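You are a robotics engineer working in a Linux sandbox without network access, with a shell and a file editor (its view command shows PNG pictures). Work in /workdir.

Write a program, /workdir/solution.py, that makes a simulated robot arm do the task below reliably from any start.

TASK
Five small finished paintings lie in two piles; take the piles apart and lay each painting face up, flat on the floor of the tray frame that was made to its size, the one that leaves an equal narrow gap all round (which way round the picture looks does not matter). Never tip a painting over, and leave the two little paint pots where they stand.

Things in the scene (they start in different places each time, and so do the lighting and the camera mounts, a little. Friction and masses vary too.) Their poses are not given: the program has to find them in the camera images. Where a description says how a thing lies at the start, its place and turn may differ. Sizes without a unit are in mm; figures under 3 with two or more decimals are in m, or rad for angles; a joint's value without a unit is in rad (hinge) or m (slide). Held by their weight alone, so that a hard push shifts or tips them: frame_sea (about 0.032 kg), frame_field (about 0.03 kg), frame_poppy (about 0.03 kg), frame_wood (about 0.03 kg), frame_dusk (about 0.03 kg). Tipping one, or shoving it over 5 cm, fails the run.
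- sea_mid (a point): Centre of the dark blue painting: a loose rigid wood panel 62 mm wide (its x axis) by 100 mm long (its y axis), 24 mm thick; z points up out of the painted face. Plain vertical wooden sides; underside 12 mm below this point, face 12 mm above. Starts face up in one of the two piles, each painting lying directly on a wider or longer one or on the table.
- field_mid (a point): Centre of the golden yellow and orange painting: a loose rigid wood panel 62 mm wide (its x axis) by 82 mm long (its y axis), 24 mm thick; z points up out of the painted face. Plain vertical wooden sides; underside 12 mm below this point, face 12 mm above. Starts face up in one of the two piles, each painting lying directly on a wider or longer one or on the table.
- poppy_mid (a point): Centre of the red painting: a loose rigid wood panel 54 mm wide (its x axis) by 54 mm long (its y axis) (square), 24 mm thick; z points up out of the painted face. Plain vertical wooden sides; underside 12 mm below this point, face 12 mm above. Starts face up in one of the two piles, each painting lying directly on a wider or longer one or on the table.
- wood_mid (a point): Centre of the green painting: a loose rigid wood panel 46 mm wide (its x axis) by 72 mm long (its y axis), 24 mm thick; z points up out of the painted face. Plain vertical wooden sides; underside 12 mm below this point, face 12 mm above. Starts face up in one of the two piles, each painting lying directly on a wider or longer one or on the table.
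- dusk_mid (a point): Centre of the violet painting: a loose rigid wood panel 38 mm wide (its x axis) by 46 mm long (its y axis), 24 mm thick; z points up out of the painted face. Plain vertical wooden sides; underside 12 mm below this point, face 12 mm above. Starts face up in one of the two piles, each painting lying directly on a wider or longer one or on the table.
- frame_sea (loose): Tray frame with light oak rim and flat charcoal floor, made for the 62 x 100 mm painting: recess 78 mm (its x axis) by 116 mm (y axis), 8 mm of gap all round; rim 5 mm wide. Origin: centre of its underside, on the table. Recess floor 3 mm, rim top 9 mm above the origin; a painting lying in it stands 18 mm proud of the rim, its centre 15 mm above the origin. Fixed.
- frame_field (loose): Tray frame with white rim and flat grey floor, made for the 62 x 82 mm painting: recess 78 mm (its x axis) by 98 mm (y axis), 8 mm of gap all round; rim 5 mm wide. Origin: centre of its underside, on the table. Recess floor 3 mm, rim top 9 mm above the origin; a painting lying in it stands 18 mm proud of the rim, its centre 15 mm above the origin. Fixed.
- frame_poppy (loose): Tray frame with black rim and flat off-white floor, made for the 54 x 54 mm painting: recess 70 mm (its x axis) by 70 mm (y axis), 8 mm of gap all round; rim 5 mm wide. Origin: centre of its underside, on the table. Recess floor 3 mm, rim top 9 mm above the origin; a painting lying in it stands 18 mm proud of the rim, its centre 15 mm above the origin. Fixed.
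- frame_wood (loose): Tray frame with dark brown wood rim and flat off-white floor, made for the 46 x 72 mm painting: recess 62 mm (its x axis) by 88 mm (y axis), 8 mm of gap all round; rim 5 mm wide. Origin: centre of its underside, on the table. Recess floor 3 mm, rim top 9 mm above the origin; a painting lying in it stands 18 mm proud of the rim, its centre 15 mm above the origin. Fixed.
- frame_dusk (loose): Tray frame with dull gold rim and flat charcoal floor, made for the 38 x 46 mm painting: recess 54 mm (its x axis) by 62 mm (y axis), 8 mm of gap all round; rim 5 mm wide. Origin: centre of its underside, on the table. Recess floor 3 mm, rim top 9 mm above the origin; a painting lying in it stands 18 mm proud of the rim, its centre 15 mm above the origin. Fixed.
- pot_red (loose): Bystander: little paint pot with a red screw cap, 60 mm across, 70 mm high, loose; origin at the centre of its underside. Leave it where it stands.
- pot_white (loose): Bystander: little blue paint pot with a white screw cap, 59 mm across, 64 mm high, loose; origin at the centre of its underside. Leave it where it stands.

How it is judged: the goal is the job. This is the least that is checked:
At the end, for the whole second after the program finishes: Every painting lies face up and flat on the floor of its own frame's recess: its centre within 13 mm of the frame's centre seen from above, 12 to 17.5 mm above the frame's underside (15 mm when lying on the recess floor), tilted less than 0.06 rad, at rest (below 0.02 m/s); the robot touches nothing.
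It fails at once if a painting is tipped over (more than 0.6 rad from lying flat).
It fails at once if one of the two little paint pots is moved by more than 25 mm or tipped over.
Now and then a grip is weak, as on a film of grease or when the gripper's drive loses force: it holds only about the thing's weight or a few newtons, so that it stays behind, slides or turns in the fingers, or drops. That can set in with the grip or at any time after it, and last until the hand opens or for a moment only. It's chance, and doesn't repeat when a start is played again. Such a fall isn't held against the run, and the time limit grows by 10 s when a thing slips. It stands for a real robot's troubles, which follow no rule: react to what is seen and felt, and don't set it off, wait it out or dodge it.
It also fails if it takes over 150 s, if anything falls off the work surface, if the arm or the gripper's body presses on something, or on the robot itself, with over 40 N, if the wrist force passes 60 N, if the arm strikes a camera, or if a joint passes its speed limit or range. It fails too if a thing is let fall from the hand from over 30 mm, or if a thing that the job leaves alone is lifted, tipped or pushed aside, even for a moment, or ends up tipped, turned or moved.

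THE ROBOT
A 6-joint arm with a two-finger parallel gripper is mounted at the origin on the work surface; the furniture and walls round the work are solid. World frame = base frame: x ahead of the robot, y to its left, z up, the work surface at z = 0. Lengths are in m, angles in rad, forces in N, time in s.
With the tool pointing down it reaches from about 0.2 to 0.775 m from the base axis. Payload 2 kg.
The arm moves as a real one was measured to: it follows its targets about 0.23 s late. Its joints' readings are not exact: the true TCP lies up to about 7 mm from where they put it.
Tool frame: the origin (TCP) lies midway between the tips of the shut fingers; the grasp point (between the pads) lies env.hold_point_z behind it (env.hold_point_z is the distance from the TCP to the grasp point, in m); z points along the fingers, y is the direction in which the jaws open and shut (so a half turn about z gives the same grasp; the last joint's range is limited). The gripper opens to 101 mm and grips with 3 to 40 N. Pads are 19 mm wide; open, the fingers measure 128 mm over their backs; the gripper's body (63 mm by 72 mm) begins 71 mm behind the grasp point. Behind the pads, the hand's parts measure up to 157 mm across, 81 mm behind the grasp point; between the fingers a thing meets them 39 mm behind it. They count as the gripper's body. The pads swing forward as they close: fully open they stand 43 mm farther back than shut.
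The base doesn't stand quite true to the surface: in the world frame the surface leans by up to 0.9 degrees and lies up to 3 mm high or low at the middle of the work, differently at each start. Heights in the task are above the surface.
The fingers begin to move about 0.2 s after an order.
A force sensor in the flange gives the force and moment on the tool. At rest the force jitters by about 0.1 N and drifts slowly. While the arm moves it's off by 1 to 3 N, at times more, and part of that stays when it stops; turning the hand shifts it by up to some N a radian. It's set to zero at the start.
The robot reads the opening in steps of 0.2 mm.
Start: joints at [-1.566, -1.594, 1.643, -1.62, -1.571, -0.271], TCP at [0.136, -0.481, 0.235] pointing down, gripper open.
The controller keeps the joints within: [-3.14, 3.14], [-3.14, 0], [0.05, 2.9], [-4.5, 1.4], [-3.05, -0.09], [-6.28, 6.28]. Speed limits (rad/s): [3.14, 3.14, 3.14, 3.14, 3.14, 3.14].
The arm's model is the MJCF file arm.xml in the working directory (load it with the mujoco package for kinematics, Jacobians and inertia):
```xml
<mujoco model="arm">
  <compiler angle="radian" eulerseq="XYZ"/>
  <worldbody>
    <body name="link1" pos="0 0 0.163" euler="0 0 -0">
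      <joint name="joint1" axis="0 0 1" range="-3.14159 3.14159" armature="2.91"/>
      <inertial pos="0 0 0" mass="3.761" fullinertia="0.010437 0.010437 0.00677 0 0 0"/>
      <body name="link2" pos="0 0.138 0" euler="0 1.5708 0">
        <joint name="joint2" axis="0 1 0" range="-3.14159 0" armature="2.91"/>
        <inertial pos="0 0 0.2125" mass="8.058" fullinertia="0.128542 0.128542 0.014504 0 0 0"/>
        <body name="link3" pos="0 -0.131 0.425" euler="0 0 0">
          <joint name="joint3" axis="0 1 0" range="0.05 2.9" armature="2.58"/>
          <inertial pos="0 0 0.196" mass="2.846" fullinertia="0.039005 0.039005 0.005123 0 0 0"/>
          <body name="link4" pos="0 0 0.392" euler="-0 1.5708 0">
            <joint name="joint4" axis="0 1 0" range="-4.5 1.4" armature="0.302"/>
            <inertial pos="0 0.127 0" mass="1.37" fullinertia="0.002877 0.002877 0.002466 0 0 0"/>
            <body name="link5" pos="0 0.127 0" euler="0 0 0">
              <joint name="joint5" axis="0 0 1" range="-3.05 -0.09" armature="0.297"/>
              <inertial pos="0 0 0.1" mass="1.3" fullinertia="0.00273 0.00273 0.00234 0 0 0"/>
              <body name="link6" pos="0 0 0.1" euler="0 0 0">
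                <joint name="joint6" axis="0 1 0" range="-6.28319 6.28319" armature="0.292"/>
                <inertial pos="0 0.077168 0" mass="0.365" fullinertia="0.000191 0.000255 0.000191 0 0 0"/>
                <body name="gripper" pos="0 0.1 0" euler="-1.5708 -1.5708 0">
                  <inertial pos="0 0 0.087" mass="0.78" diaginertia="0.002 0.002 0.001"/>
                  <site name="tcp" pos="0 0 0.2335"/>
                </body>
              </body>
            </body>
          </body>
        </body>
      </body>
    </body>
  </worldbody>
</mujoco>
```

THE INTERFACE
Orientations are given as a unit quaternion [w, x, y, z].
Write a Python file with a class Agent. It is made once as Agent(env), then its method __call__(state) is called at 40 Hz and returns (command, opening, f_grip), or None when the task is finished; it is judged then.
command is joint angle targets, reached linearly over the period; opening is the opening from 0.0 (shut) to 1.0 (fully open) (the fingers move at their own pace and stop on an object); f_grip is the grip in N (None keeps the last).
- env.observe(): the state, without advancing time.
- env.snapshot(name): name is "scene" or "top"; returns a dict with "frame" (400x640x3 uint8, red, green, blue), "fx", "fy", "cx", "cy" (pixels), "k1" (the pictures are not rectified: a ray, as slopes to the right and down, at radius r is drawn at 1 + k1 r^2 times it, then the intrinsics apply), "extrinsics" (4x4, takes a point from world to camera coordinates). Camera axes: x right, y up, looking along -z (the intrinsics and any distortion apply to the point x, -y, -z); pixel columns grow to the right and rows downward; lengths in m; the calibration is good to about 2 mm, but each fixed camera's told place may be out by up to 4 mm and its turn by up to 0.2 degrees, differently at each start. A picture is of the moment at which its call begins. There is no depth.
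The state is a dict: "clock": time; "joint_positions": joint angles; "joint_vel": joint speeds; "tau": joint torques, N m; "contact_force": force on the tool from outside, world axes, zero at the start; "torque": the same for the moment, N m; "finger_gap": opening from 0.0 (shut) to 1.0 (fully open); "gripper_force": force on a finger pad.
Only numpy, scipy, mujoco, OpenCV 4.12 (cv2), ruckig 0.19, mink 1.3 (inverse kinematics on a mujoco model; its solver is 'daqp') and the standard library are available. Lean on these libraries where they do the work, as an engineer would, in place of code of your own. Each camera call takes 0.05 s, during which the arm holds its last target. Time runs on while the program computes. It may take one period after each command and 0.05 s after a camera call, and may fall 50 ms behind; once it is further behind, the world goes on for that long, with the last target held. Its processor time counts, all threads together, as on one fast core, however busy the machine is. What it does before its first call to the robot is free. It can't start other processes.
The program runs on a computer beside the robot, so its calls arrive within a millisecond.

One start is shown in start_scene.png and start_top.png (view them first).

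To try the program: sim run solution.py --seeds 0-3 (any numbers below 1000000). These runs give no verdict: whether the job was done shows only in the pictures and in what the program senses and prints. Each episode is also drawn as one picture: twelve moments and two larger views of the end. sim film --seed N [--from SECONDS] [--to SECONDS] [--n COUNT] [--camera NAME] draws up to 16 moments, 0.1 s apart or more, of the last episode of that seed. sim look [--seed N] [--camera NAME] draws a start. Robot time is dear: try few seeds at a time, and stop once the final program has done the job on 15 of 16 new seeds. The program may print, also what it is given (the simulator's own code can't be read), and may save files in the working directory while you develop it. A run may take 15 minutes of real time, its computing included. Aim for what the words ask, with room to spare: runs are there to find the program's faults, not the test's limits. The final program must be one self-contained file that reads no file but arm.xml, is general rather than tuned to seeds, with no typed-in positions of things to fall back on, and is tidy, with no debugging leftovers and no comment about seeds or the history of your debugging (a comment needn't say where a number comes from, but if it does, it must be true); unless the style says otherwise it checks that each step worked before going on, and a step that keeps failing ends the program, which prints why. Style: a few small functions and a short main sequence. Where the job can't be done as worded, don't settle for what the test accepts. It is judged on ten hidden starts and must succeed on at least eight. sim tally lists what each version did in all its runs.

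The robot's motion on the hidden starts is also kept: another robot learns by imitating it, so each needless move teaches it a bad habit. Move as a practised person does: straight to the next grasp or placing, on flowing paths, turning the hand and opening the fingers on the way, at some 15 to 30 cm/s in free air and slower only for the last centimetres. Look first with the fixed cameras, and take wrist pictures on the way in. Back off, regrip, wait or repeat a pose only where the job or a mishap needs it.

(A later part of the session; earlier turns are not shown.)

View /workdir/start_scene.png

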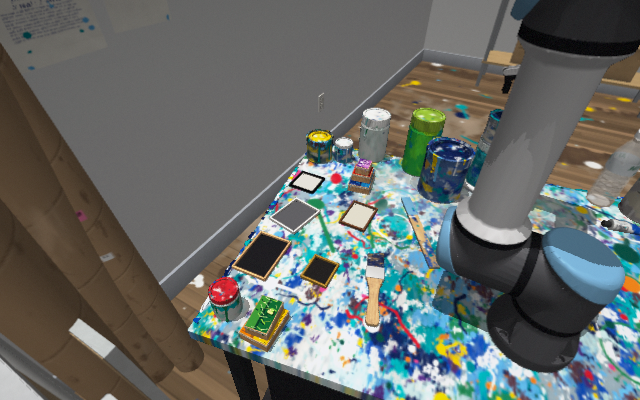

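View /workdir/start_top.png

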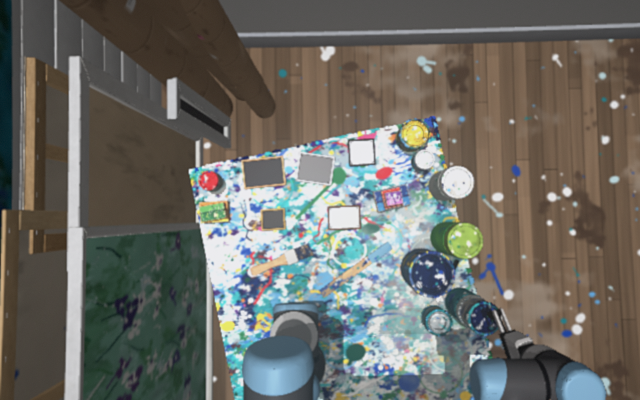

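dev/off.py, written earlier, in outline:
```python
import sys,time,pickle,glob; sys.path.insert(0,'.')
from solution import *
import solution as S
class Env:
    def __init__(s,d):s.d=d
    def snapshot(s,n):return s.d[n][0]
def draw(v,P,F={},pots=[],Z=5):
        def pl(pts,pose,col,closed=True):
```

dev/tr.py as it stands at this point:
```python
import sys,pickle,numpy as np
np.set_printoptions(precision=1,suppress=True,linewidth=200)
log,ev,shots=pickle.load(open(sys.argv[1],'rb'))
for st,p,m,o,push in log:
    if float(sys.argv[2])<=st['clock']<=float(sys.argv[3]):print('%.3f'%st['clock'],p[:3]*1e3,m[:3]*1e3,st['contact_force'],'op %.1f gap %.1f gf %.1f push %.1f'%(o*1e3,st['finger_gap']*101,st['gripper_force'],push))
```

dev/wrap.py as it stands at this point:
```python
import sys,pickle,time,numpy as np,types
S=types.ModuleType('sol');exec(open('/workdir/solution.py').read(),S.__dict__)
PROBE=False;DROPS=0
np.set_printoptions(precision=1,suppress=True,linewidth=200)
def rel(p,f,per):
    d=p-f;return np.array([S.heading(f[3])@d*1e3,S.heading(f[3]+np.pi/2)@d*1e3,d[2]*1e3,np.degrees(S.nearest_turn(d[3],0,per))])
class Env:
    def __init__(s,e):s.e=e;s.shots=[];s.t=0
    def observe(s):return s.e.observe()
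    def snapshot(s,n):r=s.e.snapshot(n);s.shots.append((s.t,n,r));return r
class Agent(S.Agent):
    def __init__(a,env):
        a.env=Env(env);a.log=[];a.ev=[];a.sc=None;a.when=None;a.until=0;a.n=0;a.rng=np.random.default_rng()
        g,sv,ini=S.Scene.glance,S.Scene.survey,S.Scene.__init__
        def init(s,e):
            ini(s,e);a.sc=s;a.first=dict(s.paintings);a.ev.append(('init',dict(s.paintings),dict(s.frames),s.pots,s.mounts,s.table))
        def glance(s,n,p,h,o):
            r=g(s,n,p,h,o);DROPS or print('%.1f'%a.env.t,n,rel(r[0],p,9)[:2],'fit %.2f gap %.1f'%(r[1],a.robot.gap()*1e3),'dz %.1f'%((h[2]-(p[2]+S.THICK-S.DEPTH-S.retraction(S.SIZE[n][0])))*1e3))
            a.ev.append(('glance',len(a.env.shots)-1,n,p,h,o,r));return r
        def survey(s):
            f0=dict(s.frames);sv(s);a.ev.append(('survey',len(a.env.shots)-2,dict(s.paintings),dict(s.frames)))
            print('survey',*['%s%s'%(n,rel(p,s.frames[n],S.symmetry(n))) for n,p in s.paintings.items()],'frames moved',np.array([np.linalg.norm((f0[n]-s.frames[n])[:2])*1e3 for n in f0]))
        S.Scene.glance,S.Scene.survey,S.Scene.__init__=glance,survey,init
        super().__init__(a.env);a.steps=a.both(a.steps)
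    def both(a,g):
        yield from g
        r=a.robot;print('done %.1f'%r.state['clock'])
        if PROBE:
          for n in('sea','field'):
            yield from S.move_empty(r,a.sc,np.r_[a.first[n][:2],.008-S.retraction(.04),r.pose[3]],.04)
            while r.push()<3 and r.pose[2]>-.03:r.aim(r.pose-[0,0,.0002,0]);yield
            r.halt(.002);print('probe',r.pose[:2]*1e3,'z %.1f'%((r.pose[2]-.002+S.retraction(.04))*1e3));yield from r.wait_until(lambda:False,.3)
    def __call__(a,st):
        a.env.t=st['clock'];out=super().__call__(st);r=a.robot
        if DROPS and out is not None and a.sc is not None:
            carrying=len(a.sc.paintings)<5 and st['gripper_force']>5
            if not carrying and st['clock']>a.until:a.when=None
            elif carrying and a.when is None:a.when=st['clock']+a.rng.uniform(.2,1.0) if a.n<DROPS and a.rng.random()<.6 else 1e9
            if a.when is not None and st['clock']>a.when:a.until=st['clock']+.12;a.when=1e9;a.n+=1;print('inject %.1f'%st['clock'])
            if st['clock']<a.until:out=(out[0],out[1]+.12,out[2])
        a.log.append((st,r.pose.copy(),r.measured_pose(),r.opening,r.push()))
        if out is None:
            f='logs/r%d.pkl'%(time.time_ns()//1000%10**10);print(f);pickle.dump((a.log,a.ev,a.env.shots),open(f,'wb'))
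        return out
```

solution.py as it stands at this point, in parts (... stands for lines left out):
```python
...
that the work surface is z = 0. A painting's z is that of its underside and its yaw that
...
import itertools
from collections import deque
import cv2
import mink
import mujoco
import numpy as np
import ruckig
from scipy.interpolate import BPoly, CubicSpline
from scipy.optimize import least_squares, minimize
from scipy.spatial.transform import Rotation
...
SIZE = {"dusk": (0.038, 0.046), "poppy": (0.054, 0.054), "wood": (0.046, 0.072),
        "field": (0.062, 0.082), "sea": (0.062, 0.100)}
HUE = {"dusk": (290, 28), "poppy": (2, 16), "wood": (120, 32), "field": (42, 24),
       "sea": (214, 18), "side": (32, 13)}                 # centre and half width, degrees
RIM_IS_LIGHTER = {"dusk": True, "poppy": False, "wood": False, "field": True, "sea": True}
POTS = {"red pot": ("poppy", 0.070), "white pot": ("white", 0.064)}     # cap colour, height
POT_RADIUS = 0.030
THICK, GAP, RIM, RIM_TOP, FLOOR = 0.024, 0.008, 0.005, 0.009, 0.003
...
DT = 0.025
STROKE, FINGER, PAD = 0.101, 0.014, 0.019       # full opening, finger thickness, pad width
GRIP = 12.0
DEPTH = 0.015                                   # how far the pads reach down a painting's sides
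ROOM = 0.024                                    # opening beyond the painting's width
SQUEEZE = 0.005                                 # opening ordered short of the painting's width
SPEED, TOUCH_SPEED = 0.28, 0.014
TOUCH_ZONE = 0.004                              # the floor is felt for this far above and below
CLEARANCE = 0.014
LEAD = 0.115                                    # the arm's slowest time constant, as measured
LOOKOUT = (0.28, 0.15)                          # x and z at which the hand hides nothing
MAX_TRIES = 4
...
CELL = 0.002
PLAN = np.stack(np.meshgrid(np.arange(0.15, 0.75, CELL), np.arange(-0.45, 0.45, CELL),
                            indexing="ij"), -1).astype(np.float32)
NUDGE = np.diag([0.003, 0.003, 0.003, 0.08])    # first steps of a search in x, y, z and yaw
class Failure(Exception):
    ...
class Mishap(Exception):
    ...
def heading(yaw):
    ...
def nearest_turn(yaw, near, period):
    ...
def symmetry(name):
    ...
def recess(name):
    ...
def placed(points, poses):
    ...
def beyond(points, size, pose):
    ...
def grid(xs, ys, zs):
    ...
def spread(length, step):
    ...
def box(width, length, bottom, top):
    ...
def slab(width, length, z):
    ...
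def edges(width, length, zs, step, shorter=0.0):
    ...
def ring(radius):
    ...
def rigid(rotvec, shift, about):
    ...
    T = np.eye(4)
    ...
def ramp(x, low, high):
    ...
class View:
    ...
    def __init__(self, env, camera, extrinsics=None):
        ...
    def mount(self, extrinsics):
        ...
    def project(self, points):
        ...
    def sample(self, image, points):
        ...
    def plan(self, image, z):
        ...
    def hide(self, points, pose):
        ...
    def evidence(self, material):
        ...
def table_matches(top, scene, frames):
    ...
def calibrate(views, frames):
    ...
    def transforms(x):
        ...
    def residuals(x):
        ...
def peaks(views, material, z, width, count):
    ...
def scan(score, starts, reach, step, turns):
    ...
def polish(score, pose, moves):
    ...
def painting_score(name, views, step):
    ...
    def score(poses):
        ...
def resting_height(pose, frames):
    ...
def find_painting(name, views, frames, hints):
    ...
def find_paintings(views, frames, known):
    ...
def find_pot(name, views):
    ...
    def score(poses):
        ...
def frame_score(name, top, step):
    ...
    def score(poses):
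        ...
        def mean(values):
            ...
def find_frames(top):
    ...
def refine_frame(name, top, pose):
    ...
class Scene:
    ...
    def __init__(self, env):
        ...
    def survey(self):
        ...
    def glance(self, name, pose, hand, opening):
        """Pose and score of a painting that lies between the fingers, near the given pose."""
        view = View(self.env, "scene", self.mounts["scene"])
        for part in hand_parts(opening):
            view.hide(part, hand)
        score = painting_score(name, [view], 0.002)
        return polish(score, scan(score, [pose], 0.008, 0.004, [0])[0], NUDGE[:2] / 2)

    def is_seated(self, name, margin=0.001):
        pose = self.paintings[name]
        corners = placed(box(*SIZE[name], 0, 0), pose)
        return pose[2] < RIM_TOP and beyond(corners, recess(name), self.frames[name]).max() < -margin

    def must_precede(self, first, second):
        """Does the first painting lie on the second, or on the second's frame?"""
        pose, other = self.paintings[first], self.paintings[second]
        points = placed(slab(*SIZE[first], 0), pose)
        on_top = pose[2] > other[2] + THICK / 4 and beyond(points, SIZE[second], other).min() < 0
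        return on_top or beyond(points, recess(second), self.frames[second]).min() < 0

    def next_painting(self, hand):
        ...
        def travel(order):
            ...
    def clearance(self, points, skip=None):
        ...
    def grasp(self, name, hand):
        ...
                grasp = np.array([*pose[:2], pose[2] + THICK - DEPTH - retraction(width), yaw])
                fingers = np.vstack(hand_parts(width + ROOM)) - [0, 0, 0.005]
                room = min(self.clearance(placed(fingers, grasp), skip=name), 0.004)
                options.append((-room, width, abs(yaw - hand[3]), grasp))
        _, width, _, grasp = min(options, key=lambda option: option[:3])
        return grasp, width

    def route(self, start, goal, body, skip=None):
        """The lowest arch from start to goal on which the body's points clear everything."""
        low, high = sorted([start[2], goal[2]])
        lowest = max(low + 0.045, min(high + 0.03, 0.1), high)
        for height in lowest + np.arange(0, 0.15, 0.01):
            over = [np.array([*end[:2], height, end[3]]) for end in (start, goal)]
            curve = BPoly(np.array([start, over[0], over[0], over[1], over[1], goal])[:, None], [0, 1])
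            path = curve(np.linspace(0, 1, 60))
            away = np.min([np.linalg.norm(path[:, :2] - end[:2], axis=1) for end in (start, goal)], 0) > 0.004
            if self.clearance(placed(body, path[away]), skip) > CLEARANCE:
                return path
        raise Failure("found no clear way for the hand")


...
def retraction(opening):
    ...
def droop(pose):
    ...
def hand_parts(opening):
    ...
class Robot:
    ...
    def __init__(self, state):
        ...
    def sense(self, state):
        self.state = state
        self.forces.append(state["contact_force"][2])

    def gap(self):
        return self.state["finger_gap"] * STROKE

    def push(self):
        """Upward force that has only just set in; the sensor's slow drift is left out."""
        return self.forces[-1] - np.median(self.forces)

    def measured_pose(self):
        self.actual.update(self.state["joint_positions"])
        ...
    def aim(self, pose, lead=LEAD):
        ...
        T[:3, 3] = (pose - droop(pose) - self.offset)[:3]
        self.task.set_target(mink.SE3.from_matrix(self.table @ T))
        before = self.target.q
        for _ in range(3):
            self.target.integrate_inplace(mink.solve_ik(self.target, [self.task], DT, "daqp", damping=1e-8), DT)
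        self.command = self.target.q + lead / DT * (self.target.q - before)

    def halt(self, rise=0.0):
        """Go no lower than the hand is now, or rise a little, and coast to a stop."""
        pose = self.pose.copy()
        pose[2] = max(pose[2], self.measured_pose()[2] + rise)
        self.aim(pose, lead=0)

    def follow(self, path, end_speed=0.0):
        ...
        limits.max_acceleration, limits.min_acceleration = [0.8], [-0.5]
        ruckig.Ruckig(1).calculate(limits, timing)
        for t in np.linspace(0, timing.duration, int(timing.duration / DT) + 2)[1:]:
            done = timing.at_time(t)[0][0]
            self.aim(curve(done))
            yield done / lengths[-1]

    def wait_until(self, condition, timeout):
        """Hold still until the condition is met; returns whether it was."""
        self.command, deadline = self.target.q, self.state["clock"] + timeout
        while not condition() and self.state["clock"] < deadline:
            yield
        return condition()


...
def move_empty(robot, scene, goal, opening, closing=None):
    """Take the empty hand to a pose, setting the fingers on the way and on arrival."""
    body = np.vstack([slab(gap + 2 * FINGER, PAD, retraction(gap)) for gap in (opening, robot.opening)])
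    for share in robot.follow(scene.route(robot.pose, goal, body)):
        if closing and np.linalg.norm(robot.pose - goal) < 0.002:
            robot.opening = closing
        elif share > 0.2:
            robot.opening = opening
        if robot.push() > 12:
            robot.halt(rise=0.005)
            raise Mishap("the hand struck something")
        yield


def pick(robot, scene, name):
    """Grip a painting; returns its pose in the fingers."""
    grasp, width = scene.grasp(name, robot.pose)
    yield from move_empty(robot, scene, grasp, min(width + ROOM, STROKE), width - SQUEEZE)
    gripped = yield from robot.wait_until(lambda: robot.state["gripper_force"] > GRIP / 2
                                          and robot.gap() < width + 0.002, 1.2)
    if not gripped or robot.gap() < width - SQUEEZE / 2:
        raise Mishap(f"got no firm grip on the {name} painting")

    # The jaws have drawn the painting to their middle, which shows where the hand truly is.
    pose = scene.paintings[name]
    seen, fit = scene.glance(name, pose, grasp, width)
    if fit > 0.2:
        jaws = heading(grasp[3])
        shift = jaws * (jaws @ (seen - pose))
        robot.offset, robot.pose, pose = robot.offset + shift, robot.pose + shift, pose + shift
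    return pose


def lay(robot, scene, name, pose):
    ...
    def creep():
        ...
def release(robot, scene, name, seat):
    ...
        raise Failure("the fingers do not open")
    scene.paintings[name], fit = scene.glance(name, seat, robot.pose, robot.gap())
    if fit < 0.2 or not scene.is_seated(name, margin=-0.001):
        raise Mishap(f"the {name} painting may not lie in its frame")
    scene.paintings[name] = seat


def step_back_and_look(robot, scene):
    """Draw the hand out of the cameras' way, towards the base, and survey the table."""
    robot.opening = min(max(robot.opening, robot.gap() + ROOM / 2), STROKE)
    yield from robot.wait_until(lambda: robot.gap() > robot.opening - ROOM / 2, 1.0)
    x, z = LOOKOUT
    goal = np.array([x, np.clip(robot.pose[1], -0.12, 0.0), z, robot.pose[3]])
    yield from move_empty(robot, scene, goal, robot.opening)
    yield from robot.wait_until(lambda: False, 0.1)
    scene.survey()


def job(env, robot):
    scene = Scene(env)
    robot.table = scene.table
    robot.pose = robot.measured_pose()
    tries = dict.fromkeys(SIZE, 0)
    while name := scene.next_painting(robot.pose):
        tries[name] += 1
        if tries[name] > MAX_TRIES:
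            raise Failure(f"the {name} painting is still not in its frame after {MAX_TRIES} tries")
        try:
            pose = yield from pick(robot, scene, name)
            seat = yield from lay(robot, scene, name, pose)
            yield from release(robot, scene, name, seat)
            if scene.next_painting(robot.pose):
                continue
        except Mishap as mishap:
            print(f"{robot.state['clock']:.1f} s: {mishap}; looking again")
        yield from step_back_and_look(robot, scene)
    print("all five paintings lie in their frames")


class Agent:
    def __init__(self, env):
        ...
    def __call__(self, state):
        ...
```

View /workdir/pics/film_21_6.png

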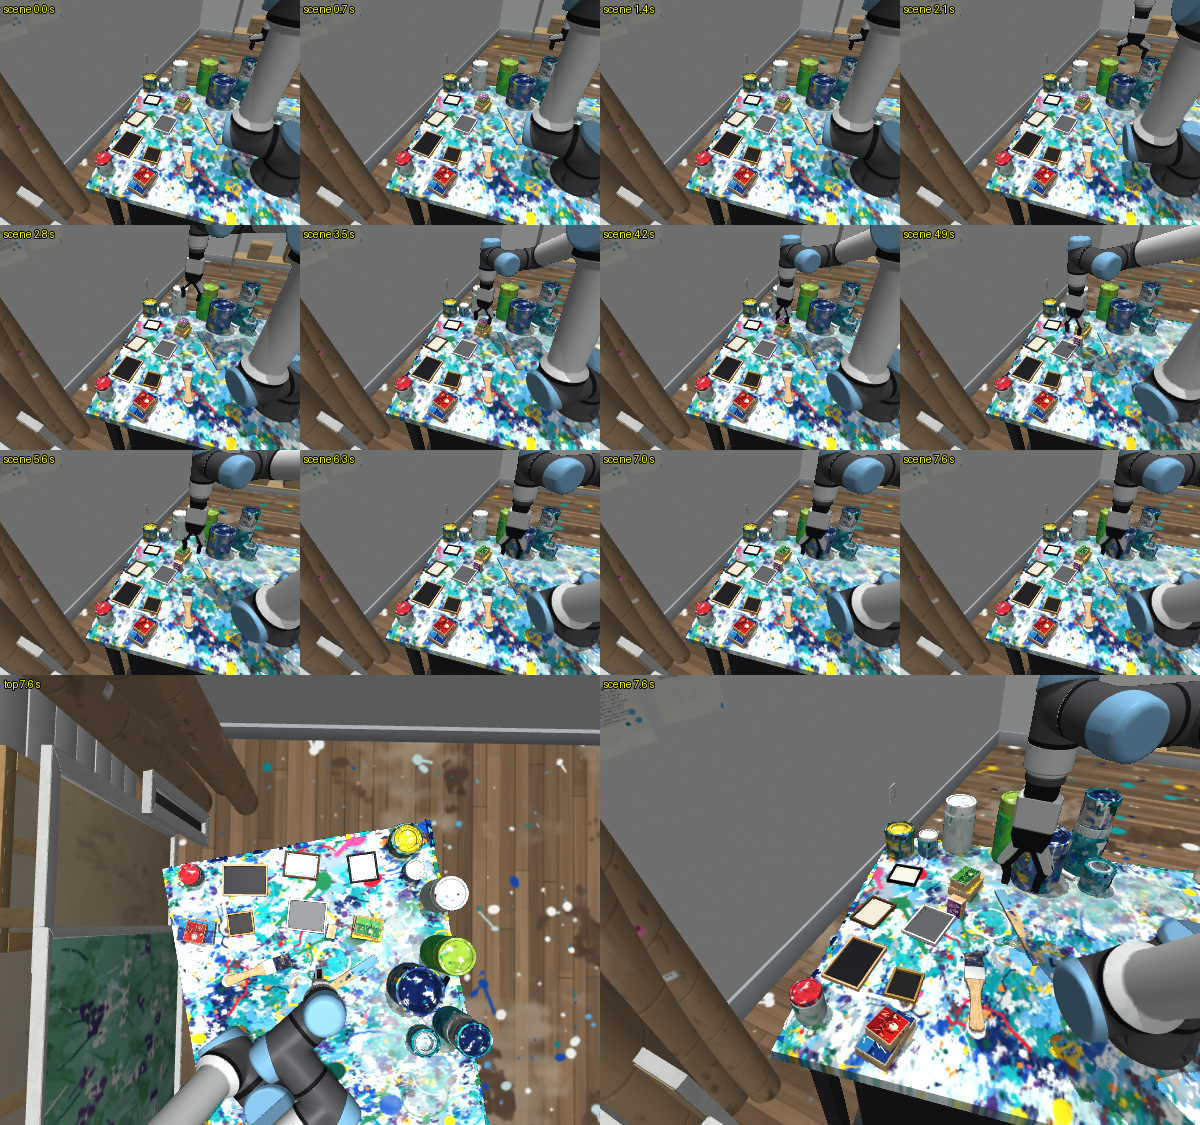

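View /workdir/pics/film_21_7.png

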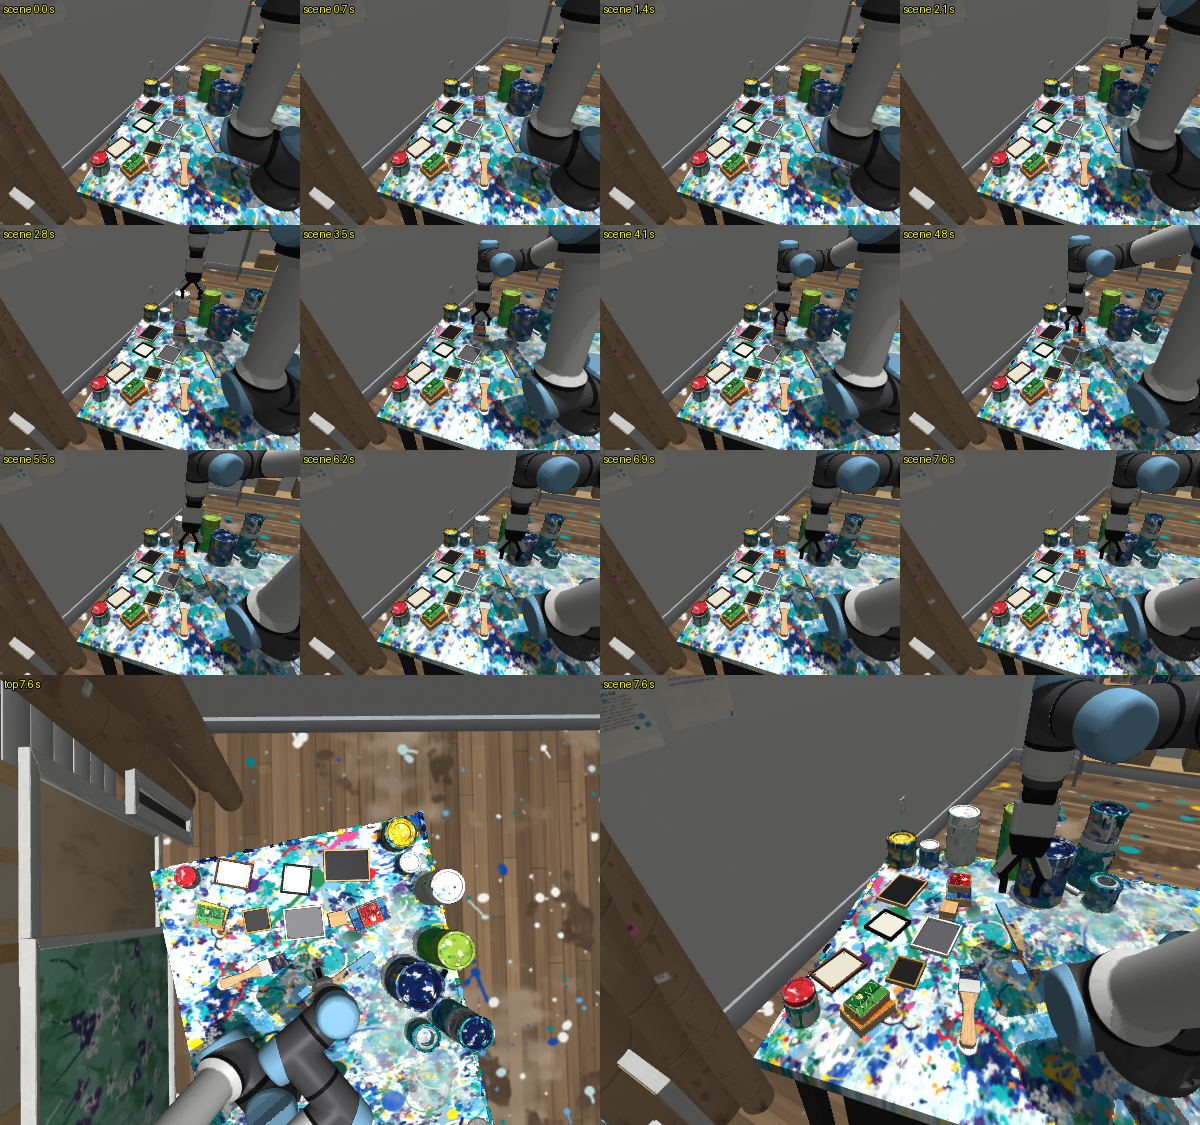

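```bash
cd /workdir; python - <<'E'
s=open('solution.py').read()
i=s.index("def pick(robot");j=s.index("def step_back_and_look")
s=s[:i]+'''def grip(robot, scene, name, width):
    """Close the fingers on a painting; returns whether they press on it firmly."""
    robot.opening = width - SQUEEZE
    firm = yield from robot.wait_until(lambda: robot.presses() and robot.gap() < width + 0.002, 1.2)
    if abs(robot.gap() - width) > SQUEEZE / 2:
        raise Mishap(f"the fingers did not close on the {name} painting")

    # The jaws have drawn the painting to their middle, which shows where the hand truly is.
    pose = scene.paintings[name]
    seen, fit = scene.glance(name, pose, robot.pose, width)
    if fit > 0.2:
        jaws = heading(robot.pose[3])
        robot.correct(jaws * (jaws @ (seen - robot.pose)))
        scene.paintings[name] = pose + jaws * (jaws @ (seen - pose))
    return firm


def carry(robot, scene, name):
    """Take the gripped painting to its frame and lower it until it touches.

    Returns False, with the painting set back down, if it slides as it is first lifted.
    """
    start, width = robot.pose, robot.gap()
    pose, frame = scene.paintings.pop(name), scene.frames[name]
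    seat = np.array([*frame[:2], FLOOR, nearest_turn(frame[3], pose[3], symmetry(name))])
    held = pose - start
    body = np.vstack([placed(slab(*SIZE[name], 0), held)[0], *hand_parts(width)[:2]])
    path = scene.route(start, seat - held + [0, 0, TOUCH_ZONE, 0], body)
    for share in itertools.chain(robot.follow(path, TOUCH_SPEED), robot.creep(2.5 * TOUCH_ZONE)):
        if robot.gap() < width - SQUEEZE / 2:
            robot.halt(rise=0.01)
            raise Mishap(f"the {name} painting slipped from the fingers")
        if not robot.presses() and np.linalg.norm(robot.pose - start) < 0.8 * DEPTH:
            yield from robot.follow(np.linspace(robot.pose, start))
            scene.paintings[name] = pose
            return False
        if share > 0.5 and robot.measured_pose()[2] < path[-1, 2] + 0.015 and robot.push() > 4:
            break
        yield
    robot.halt()
    scene.paintings[name] = seat
    return True


def let_go(robot, by):
    """Open the fingers, and wait until they have opened by so much."""
    width = robot.gap()
    robot.opening = min(width + ROOM, STROKE)
    if not (yield from robot.wait_until(lambda: robot.gap() > min(width + by, STROKE - 0.002), 1.5)):
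        raise Failure("the fingers do not open")


def transfer(robot, scene, name):
    """Fetch a painting, lay it in its frame and check that it lies there."""
    grasp, width = scene.grasp(name, robot.pose)
    yield from move_empty(robot, scene, grasp, min(width + ROOM, STROKE), closing=width - SQUEEZE)
    for _ in range(MAX_TRIES):
        if (yield from grip(robot, scene, name, width)) and (yield from carry(robot, scene, name)):
            break
        print(f"{robot.state['clock']:.1f} s: weak grip on the {name} painting; gripping again")
        yield from let_go(robot, 0.006)
    else:
        raise Failure(f"cannot get a firm grip on the {name} painting")
    yield from let_go(robot, 0.003)
    seen, fit = scene.glance(name, scene.paintings[name], robot.pose, robot.gap())
    if fit < 0.2 or scene.gap_to_rim(name, seen) < -0.001:
        raise Mishap(f"the {name} painting may not lie in its frame")


'''+s[j:]
def R(a,b):
    global s
    assert s.count(a)==1,a
    s=s.replace(a,b)
R('''            pose = yield from pick(robot, scene, name)
            seat = yield from lay(robot, scene, name, pose)
            yield from release(robot, scene, name, seat)
''','''            yield from transfer(robot, scene, name)
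''')
i=s.index("    def is_seated");j=s.index("    def must_precede")
s=s[:i]+'''    def gap_to_rim(self, name, pose):
        """The narrowest gap between a painting at this pose and the rim of its frame."""
        return -beyond(placed(box(*SIZE[name], 0, 0), pose), recess(name), self.frames[name]).max()

    def is_seated(self, name):
        pose = self.paintings[name]
        return pose[2] < RIM_TOP and self.gap_to_rim(name, pose) > 0.001

'''+s[j:]
R("def route(self, start, goal, body, skip=None):","def route(self, start, goal, body):")
R("path[away]), skip) >","path[away])) >")
R('''    def push(self):''','''    def presses(self):
        """Do the pads press as ordered? The force falls when a thing slides between them."""
        return self.state["gripper_force"] > 0.6 * GRIP

    def push(self):''')
R('''    def halt(self''','''    def correct(self, error):
        """Take note that the hand stands this far from where it was thought to be."""
        self.offset, self.pose = self.offset + error, self.pose + error

    def halt(self''')
R('''    def wait_until(''','''    def creep(self, distance):
        """Go on straight down, slowly enough to stop on a touch."""
        for _ in np.arange(0, distance, TOUCH_SPEED * DT):
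            self.aim(self.pose - [0, 0, TOUCH_SPEED * DT, 0])
            yield 1.0

    def wait_until(''')
R('''    robot.opening = min(max(robot.opening, robot.gap() + ROOM / 2), STROKE)
    yield from robot.wait_until(lambda: robot.gap() > robot.opening - ROOM / 2, 1.0)
''','''    if robot.opening < robot.gap() + 0.002 and robot.state["gripper_force"] > 0.5 or robot.opening < 0:
        yield from let_go(robot, 0.006)
''')
open('solution.py','w').write(s)
E
grep -n "def step_back" -A14 solution.py
```

```text
683:def step_back_and_look(robot, scene):
684-    """Draw the hand out of the cameras' way, towards the base, and survey the table."""
685-    if robot.opening < robot.gap() + 0.002 and robot.state["gripper_force"] > 0.5 or robot.opening < 0:
686-        yield from let_go(robot, 0.006)
687-    x, z = LOOKOUT
688-    goal = np.array([x, np.clip(robot.pose[1], -0.12, 0.0), z, robot.pose[3]])
689-    yield from move_empty(robot, scene, goal, robot.opening)
690-    yield from robot.wait_until(lambda: False, 0.1)
691-    scene.survey()
692-
693-
694-def job(env, robot):
695-    scene = Scene(env)
696-    robot.table = scene.table
697-    robot.pose = robot.measured_pose()
```

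```bash
cd /workdir; python - <<'E'
s=open('solution.py').read()
def R(a,b):
    global s
    assert s.count(a)==1,a
    s=s.replace(a,b)
R('''    if robot.opening < robot.gap() + 0.002 and robot.state["gripper_force"] > 0.5 or robot.opening < 0:
        yield from let_go(robot, 0.006)
''','')
R('''        raise Mishap(f"the fingers did not''','''        yield from let_go(robot, 0.006)
        raise Mishap(f"the fingers did not''')
R('''            raise Mishap(f"the {name} painting slipped''','''            yield from let_go(robot, 0.006)
            raise Mishap(f"the {name} painting slipped''')
R('''            robot.halt(rise=0.005)
''','''            robot.halt(rise=0.005)
            robot.opening = opening
''')
open('solution.py','w').write(s)
s=open('dev/wrap.py').read()
R("a.rng.uniform(.2,1.0) if a.n<DROPS and a.rng.random()<.6","a.rng.uniform(.55,1.05) if a.n<DROPS and ('dusk' in a.sc.paintings or a.sc.is_seated(list(a.sc.paintings)[0])) and a.rng.random()<.7")
open('dev/wrap.py','w').write(s)
open('dev/drop.py','w').write(s.replace("DROPS=0","DROPS=4"))
E
rm logs/r*.pkl; sim run dev/drop.py --seeds 6-9
```

```text
seed 6: ran (29.08 s, 2.78 s of it while the program computed)
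  peaks (forces smoothed over 0.04 s; joint_speed as a share of its limit): {'wrist_N': 22.54, 'joint_speed': 0.44}
  printed:
    inject 8.8
    9.5 s: the poppy painting slipped from the fingers; looking again
    survey dusk[ 1.1 -7.9  3.  -6.2] poppy[-369.6 -116.6    3.    -4.3] wood[-151.5 -196.    24.    -6.9] field[ -27.  -161.2    0.    -4.1] sea[-140.7  130.2    0.    -6.2] frames moved [11.7  0.   0.1  0.2  0. ]
    14.8 s: the fingers did not close on the poppy painting; looking again
    survey dusk[ 2.1 -6.8  3.  -7.7] poppy[-369.6 -117.4    3.    -4.2] wood[-150.7 -196.2   24.    -6.3] field[ -27.1 -161.3    0.    -4.2] sea[-140.7  130.2    0.    -6.1] frames moved [2.1 0.  0.  0.1 0. ]
    20.1 s: the fingers did not close on the poppy painting; looking again
    survey dusk[ -1.4 -10.6   3.   -0.2] poppy[-369.6 -117.3    3.    -3.8] wood[-151.  -196.3   24.    -6.6] field[ -27.1 -161.2    0.    -4.4] sea[-140.6  130.2    0.    -6. ] frames moved [5.6 0.  0.  0.  0. ]
    25.5 s: the fingers did not close on the poppy painting; looking again
    survey dusk[ -0.7 -10.8   3.   -1.5] poppy[-369.7 -117.7    3.    -3.7] wood[-150.7 -196.1   24.    -6.6] field[ -27.1 -161.2    0.    -4.1] sea[-140.6  130.3    0.    -6.2] frames moved [1.2 0.  0.  0.  0. ]
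    giving up: the poppy painting is still not in its frame after 4 tries
    logs/r2831180437.pkl
seed 7: ran (25.42 s, 1.5 s of it while the program computed)
  peaks (forces smoothed over 0.04 s; joint_speed as a share of its limit): {'wrist_N': 21.92, 'joint_speed': 0.4}
  printed:
    inject 8.9
    survey dusk[-0.9  3.   3.  -0.5] poppy[ 2.1 -0.3  3.   0.9] wood[ 1.   1.3  3.  -0.7] field[1.1 1.2 3.  1.4] sea[ 2.8 -1.7  3.   1.1] frames moved [0.9 0.7 0.7 1.1 0.4]
    all five paintings lie in their frames
    done 23.6
    logs/r2827945603.pkl
seed 8: ran (48.45 s, 3.67 s of it while the program computed)
  peaks (forces smoothed over 0.04 s; joint_speed as a share of its limit): {'wrist_N': 29.75, 'joint_speed': 0.6}
  printed:
    inject 8.1
    8.8 s: the sea painting slipped from the fingers; looking again
    survey dusk[-117.8  144.    48.     9.5] poppy[-21.9 373.1  24.   10.2] wood[ 0.2 -0.2  3.  -1.3] field[-134.4  270.     0.    -4.2] sea[  22.6 -146.7    0.     9.8] frames moved [0.1 1.  1.  0.1 0.1]
    17.3 s: weak grip on the dusk painting; gripping again
    inject 22.6
    23.3 s: the poppy painting slipped from the fingers; looking again
    survey dusk[ 1.9 -0.2  3.   1.1] poppy[-15.8 232.   27.    9.5] wood[ 0.2 -0.2  3.  -1.3] field[-134.6  270.2    0.    -4.4] sea[-4.   2.6  3.  -0.4] frames moved [1.  0.7 0.  0.  1.5]
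    inject 28.1
    28.8 s: the field painting slipped from the fingers; looking again
    survey dusk[ 2.1 -0.7  3.   0.6] poppy[-19.7 232.1  27.    6.6] wood[ 0.1 -0.5  3.  -1. ] field[-72.  151.3  24.   20.8] sea[-7.   2.1  3.   3.7] frames moved [0.  0.  0.3 0.  0.1]
    inject 34.0
    34.7 s: the poppy painting slipped from the fingers; looking again
    survey dusk[ 2.1 -0.6  3.   0.7] poppy[ 3.4 52.9  0.  20.8] wood[ 0.1 -0.3  3.  -1.2] field[-74.5 150.8  24.   21. ] sea[-5.5  2.2  3.   1.6] frames moved [0.  0.3 0.1 0.  0.4]
    39.7 s: the fingers did not close on the poppy painting; looking again
    survey dusk[ 3.2 -0.4  3.   2.6] poppy[ 2.9 52.6  0.  22.1] wood[ 0.1 -0.3  3.  -1.2] field[-63.7 136.7   0.   23. ] sea[-6.1  2.2  3.   2.7] frames moved [1.1 0.8 0.  0.  0.4]
    44.9 s: the fingers did not close on the poppy painting; looking again
    survey dusk[ 2.1 -0.6  3.   0.3] poppy[ 4.1 51.2  0.  23.4] wood[ 0.2 -0.5  3.  -1.2] field[-74.6 150.8  24.   20.7] sea[-5.6  2.3  3.   1.6] frames moved [1.1 0.5 0.1 0.  0.6]
    giving up: the poppy painting is still not in its frame after 4 tries
    logs/r2871186448.pkl
seed 9: ran (33.29 s, 1.69 s of it while the program computed)
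  peaks (forces smoothed over 0.04 s; joint_speed as a share of its limit): {'wrist_N': 49.97, 'joint_speed': 0.58}
  printed:
    inject 13.5
    inject 16.4
    17.6 s: the sea painting slipped from the fingers; looking again
    survey dusk[ 1.8  1.8  3.  -1.8] poppy[ -9.  -99.    3.    9.9] wood[-3.8  1.   3.  -1.7] field[-140.6  -76.2    0.    23. ] sea[-56.9  47.2   0.   21.4] frames moved [1.6 0.  3.  0.1 0. ]
    inject 22.5
    23.2 s: the poppy painting slipped from the fingers; looking again
    survey dusk[ 1.8  1.8  3.  -1.8] poppy[-0.6  9.3  3.   4. ] wood[-3.7  0.1  3.  -2.1] field[-140.5  -76.3    0.    23.2] sea[-51.8 103.3   0.   21.7] frames moved [ 0.1  0.   0.7  0.  56.7]
    inject 31.4
    31.9 s: the sea painting may not lie in its frame; looking again
    giving up: the hand struck something
    logs/r2850228535.pkl
seed 6 drawn, picture: /workdir/pics/film_25_6.png
seed 7 drawn, picture: /workdir/pics/film_25_7.png
seed 8 drawn, picture: /workdir/pics/film_25_8.png
seed 9 drawn, picture: /workdir/pics/film_25_9.png
4 run
```

```bash
cd /workdir; cat > dev/ss.py <<'E'
import sys; sys.path.insert(0,'dev')
from off import *
class E1:
    def __init__(s,x):s.x=x
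    def snapshot(s,n):return s.x
rows=[]
for f in sys.argv[1:]:
    f,*ks=f.split(':')
    log,ev,shots=pickle.load(open(f,'rb'));mounts=ev[0][4]
    for k,(_,i,P,F) in enumerate([e for e in ev if e[0]=='survey']):
      if ks and str(k) not in ks:continue
      r=[]
      for j,c in enumerate(('top','scene')):
        v=View(E1(shots[i+j][2]),c,mounts[c]);im=draw(v,P,F)
        u,w=[int(a[0]*5) for a in v.project(np.array([[.5,0,0]]))]
        r.append(cv2.resize(im[w-280:w+280,u-550:u+550],(900,458),interpolation=cv2.INTER_AREA) if j==0 else cv2.resize(im[w-350:w+500,u-450:u+450],(700,661),interpolation=cv2.INTER_AREA)[60:518])
      rows.append(np.hstack(r))
cv2.imwrite('dev/z.png',np.vstack(rows)[...,::-1])
E
python dev/ss.py logs/r2831180437.pkl:0 logs/r2871186448.pkl:3 logs/r2850228535.pkl; python dev/tr.py logs/r2831180437.pkl 13.2 14.8 | awk 'NR%4==1';python dev/tr.py logs/r2871186448.pkl 38.2 39.7 | awk 'NR%4==1';python dev/tr.py logs/r2850228535.pkl 30.8 33 | awk 'NR%2==1'
```

View /workdir/dev/z.png

```text
13.200 [422.5 115.    3.1] [422.3 115.1   7.4] [ 0.4  0.2 -0.6] op 49.0 gap 78.0 gf 0.0 push -0.2
13.300 [422.5 115.    3. ] [422.3 115.    3.5] [ 0.2 -1.  -0.6] op 49.0 gap 78.0 gf 0.0 push 0.0
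13.400 [422.5 115.    3. ] [422.4 115.    2.8] [ 0.6 -0.7 -0.7] op 49.0 gap 69.9 gf 0.0 push -0.1
13.500 [422.5 115.    3. ] [422.5 115.    2.8] [ 0.3 -0.7 -0.3] op 49.0 gap 57.2 gf 0.0 push 0.3
13.600 [422.5 115.    3. ] [422.8 115.    3.1] [ 1.1 -0.6  2. ] op 49.0 gap 49.1 gf 0.9 push 2.4
13.700 [422.5 115.    3. ] [422.7 115.    3.1] [ 0.6 -0.8  1.6] op 49.0 gap 49.1 gf 0.8 push 1.0
13.800 [422.5 115.    3. ] [422.7 115.    3.1] [ 0.6 -1.   1.7] op 49.0 gap 49.1 gf 0.7 push -0.2
13.900 [422.5 115.    3. ] [422.7 115.    3.1] [ 0.6 -0.8  1.9] op 49.0 gap 49.1 gf 0.7 push 0.0
14.000 [422.5 115.    3. ] [422.7 115.    3.1] [ 0.6 -0.9  1.3] op 49.0 gap 49.1 gf 0.7 push -0.3
14.100 [422.5 115.    3. ] [422.7 115.    3.1] [ 0.4 -1.   1.5] op 49.0 gap 49.1 gf 0.7 push -0.0
14.200 [422.5 115.    3. ] [422.7 115.    3.1] [ 0.8 -0.7  1.6] op 49.0 gap 49.1 gf 0.6 push 0.1
14.300 [422.5 115.    3. ] [422.7 115.    3.1] [ 0.7 -1.   1.5] op 49.0 gap 49.1 gf 0.6 push -0.0
14.400 [422.5 115.    3. ] [422.7 115.    3.1] [ 0.7 -0.9  1.4] op 49.0 gap 49.1 gf 0.6 push -0.1
14.500 [422.5 115.    3. ] [422.7 115.    3.1] [ 0.7 -1.1  1.5] op 73.1 gap 49.1 gf 0.6 push -0.0
14.600 [422.5 115.    3. ] [422.7 115.    3.1] [ 0.5 -0.7  1.2] op 73.1 gap 49.1 gf 0.6 push -0.2
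14.700 [422.5 115.    3. ] [422.6 115.    3.1] [ 0.3 -1.1  0.7] op 73.1 gap 51.1 gf 0.0 push -0.8
14.800 [422.5 115.    3.3] [422.5 115.    3. ] [ 0.  -0.9  0.8] op 73.1 gap 63.5 gf 0.0 push -0.6
38.208 [ 436.  -103.7    0. ] [ 435.8 -103.5    1.8] [-1.2  8.2 -0.9] op 49.0 gap 78.0 gf 0.0 push -1.0
38.308 [ 436.  -103.7    0. ] [ 435.9 -103.6   -0.1] [-1.8  8.9 -0. ] op 49.0 gap 75.9 gf 0.0 push -0.0
38.408 [ 436.  -103.7    0. ] [ 436.  -103.6   -0.2] [-1.4  8.6  0.4] op 49.0 gap 63.5 gf 0.0 push 0.4
38.508 [ 436.  -103.7    0. ] [ 436.2 -103.7    0. ] [-1.8  9.   3.4] op 49.0 gap 57.2 gf 11.3 push 3.2
38.608 [ 436.  -103.7    0. ] [ 436.2 -103.7    0.1] [-1.8  8.7  2.7] op 49.0 gap 57.2 gf 11.6 push 0.0
38.708 [ 436.  -103.7    0. ] [ 436.1 -103.7    0.1] [-1.9  8.4  2.2] op 49.0 gap 57.2 gf 11.7 push -0.5
38.808 [ 436.  -103.7    0. ] [ 436.2 -103.6    0.1] [-1.6  8.7  2.3] op 49.0 gap 57.2 gf 11.7 push -0.3
38.908 [ 436.  -103.7    0. ] [ 436.1 -103.7    0.1] [-1.6  8.7  2.3] op 49.0 gap 57.2 gf 11.7 push 0.0
39.008 [ 436.  -103.7    0. ] [ 436.1 -103.7    0.1] [-1.7  8.7  2.1] op 49.0 gap 57.2 gf 11.8 push -0.2
39.108 [ 436.  -103.7    0. ] [ 436.1 -103.7    0.1] [-1.7  8.7  2.1] op 49.0 gap 57.2 gf 11.8 push -0.1
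39.208 [ 436.  -103.7    0. ] [ 436.1 -103.6    0.1] [-1.7  8.8  2.2] op 49.0 gap 57.2 gf 11.8 push 0.1
39.308 [ 436.  -103.7    0. ] [ 436.1 -103.7    0.1] [-1.6  8.5  2. ] op 49.0 gap 57.2 gf 11.8 push -0.1
39.408 [ 436.  -103.7    0. ] [ 436.1 -103.6    0.1] [-1.6  8.6  2.2] op 49.0 gap 57.2 gf 11.8 push 0.1
39.508 [ 436.  -103.7    0. ] [ 436.1 -103.6    0.1] [-1.4  8.8  2.1] op 81.2 gap 57.2 gf 11.8 push 0.0
39.608 [ 436.  -103.7    0. ] [ 436.1 -103.6    0.1] [-1.3  8.7  2. ] op 81.2 gap 57.2 gf 11.8 push -0.1
30.817 [377.5 -64.3   1.5] [377.5 -64.2  -2.6] [-5.8  0.8 -1.3] op 57.0 gap 62.1 gf 13.7 push -1.6
30.867 [377.5 -64.3   6.3] [377.3 -64.1  -1.9] [-6.1  0.1 -2. ] op 57.0 gap 62.1 gf 13.7 push -2.3
30.917 [377.6 -64.4  13.1] [377.2 -64.1   0.1] [-5.7  0.5 -2.2] op 57.0 gap 62.1 gf 13.7 push -2.5
30.967 [377.9 -64.9  21.8] [377.1 -64.    3.7] [-6.3  1.  -2.9] op 57.0 gap 62.1 gf 13.8 push -1.3
31.017 [379.1 -66.5  32.3] [377.2 -64.1   9.3] [-6.7  0.8 -2.8] op 57.0 gap 62.1 gf 13.8 push -0.7
31.067 [382.5 -70.9  42.9] [377.5 -64.5  16.8] [-6.4  1.3 -3.1] op 57.0 gap 62.1 gf 13.8 push -0.6
31.117 [388.4 -78.7  50.7] [378.4 -65.6  26.1] [-7.3  1.1 -1.5] op 57.0 gap 62.1 gf 13.8 push 1.0
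31.167 [395.6 -88.2  55. ] [381.  -68.8  36.3] [-8.4  2.9 -1.5] op 57.0 gap 62.1 gf 13.8 push 1.1
31.217 [403.  -98.1  57.3] [385.8 -74.8  45.3] [-7.2  2.8 -0.1] op 57.0 gap 62.1 gf 13.8 push 2.4
31.267 [ 410.6 -108.    58.2] [392.1 -83.   51.8] [-7.   2.1 -0.1] op 57.0 gap 62.1 gf 13.8 push 1.4
31.317 [ 418.2 -118.    58.1] [399.1 -92.2  55.7] [-7.1  2.  -0.8] op 57.0 gap 62.1 gf 13.8 push 0.5
31.367 [ 425.6 -127.9   56.8] [ 406.4 -102.    57.8] [-6.2  1.9 -0.7] op 57.0 gap 62.1 gf 13.8 push 0.0
31.417 [ 432.6 -137.1   54.3] [ 413.8 -112.    58.4] [-8.8  0.9  0. ] op 57.0 gap 62.1 gf 13.8 push 0.5
31.467 [ 438.6 -145.    50. ] [ 421.3 -121.9   57.8] [-6.5  1.   0.5] op 57.0 gap 62.1 gf 13.8 push 0.9
31.517 [ 443.1 -151.    43.5] [ 428.5 -131.4   55.9] [-6.3  1.  -0.7] op 57.0 gap 62.1 gf 13.8 push -0.1
31.567 [ 445.7 -154.4   35.5] [ 435.  -140.1   52.5] [-4.5  1.4 -1.6] op 57.0 gap 62.1 gf 13.8 push -0.9
31.617 [ 446.8 -155.9   27.6] [ 440.3 -147.2   47.2] [-4.8  2.6 -2. ] op 57.0 gap 62.1 gf 13.8 push -1.2
31.667 [ 447.2 -156.4   20.7] [ 444.  -152.1   40.1] [-4.4  2.6  0.2] op 57.0 gap 64.1 gf 0.0 push 1.1
31.717 [ 447.3 -156.6   15.1] [ 445.9 -154.8   32.3] [-5.5  1.6 -0.5] op 57.0 gap 68.8 gf 0.0 push 0.3
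31.767 [ 447.4 -156.6   10.6] [ 446.9 -156.1   25. ] [-6.6  2.3 -0.6] op 57.0 gap 69.1 gf 0.0 push 0.2
31.817 [ 447.4 -156.7    7.4] [ 447.2 -156.6   18.6] [-6.8  2.4 -1.7] op 57.0 gap 64.1 gf 0.0 push -0.5
31.867 [ 447.4 -156.7   13.9] [ 448.  -156.9   13.9] [-17.5  10.8  63.5] op 84.1 gap 60.1 gf 32.3 push 64.5
31.917 [ 447.4 -156.7   13.9] [ 450.8 -157.4   12.4] [ 0.6 13.2 52. ] op 84.1 gap 62.3 gf 26.4 push 52.6
```

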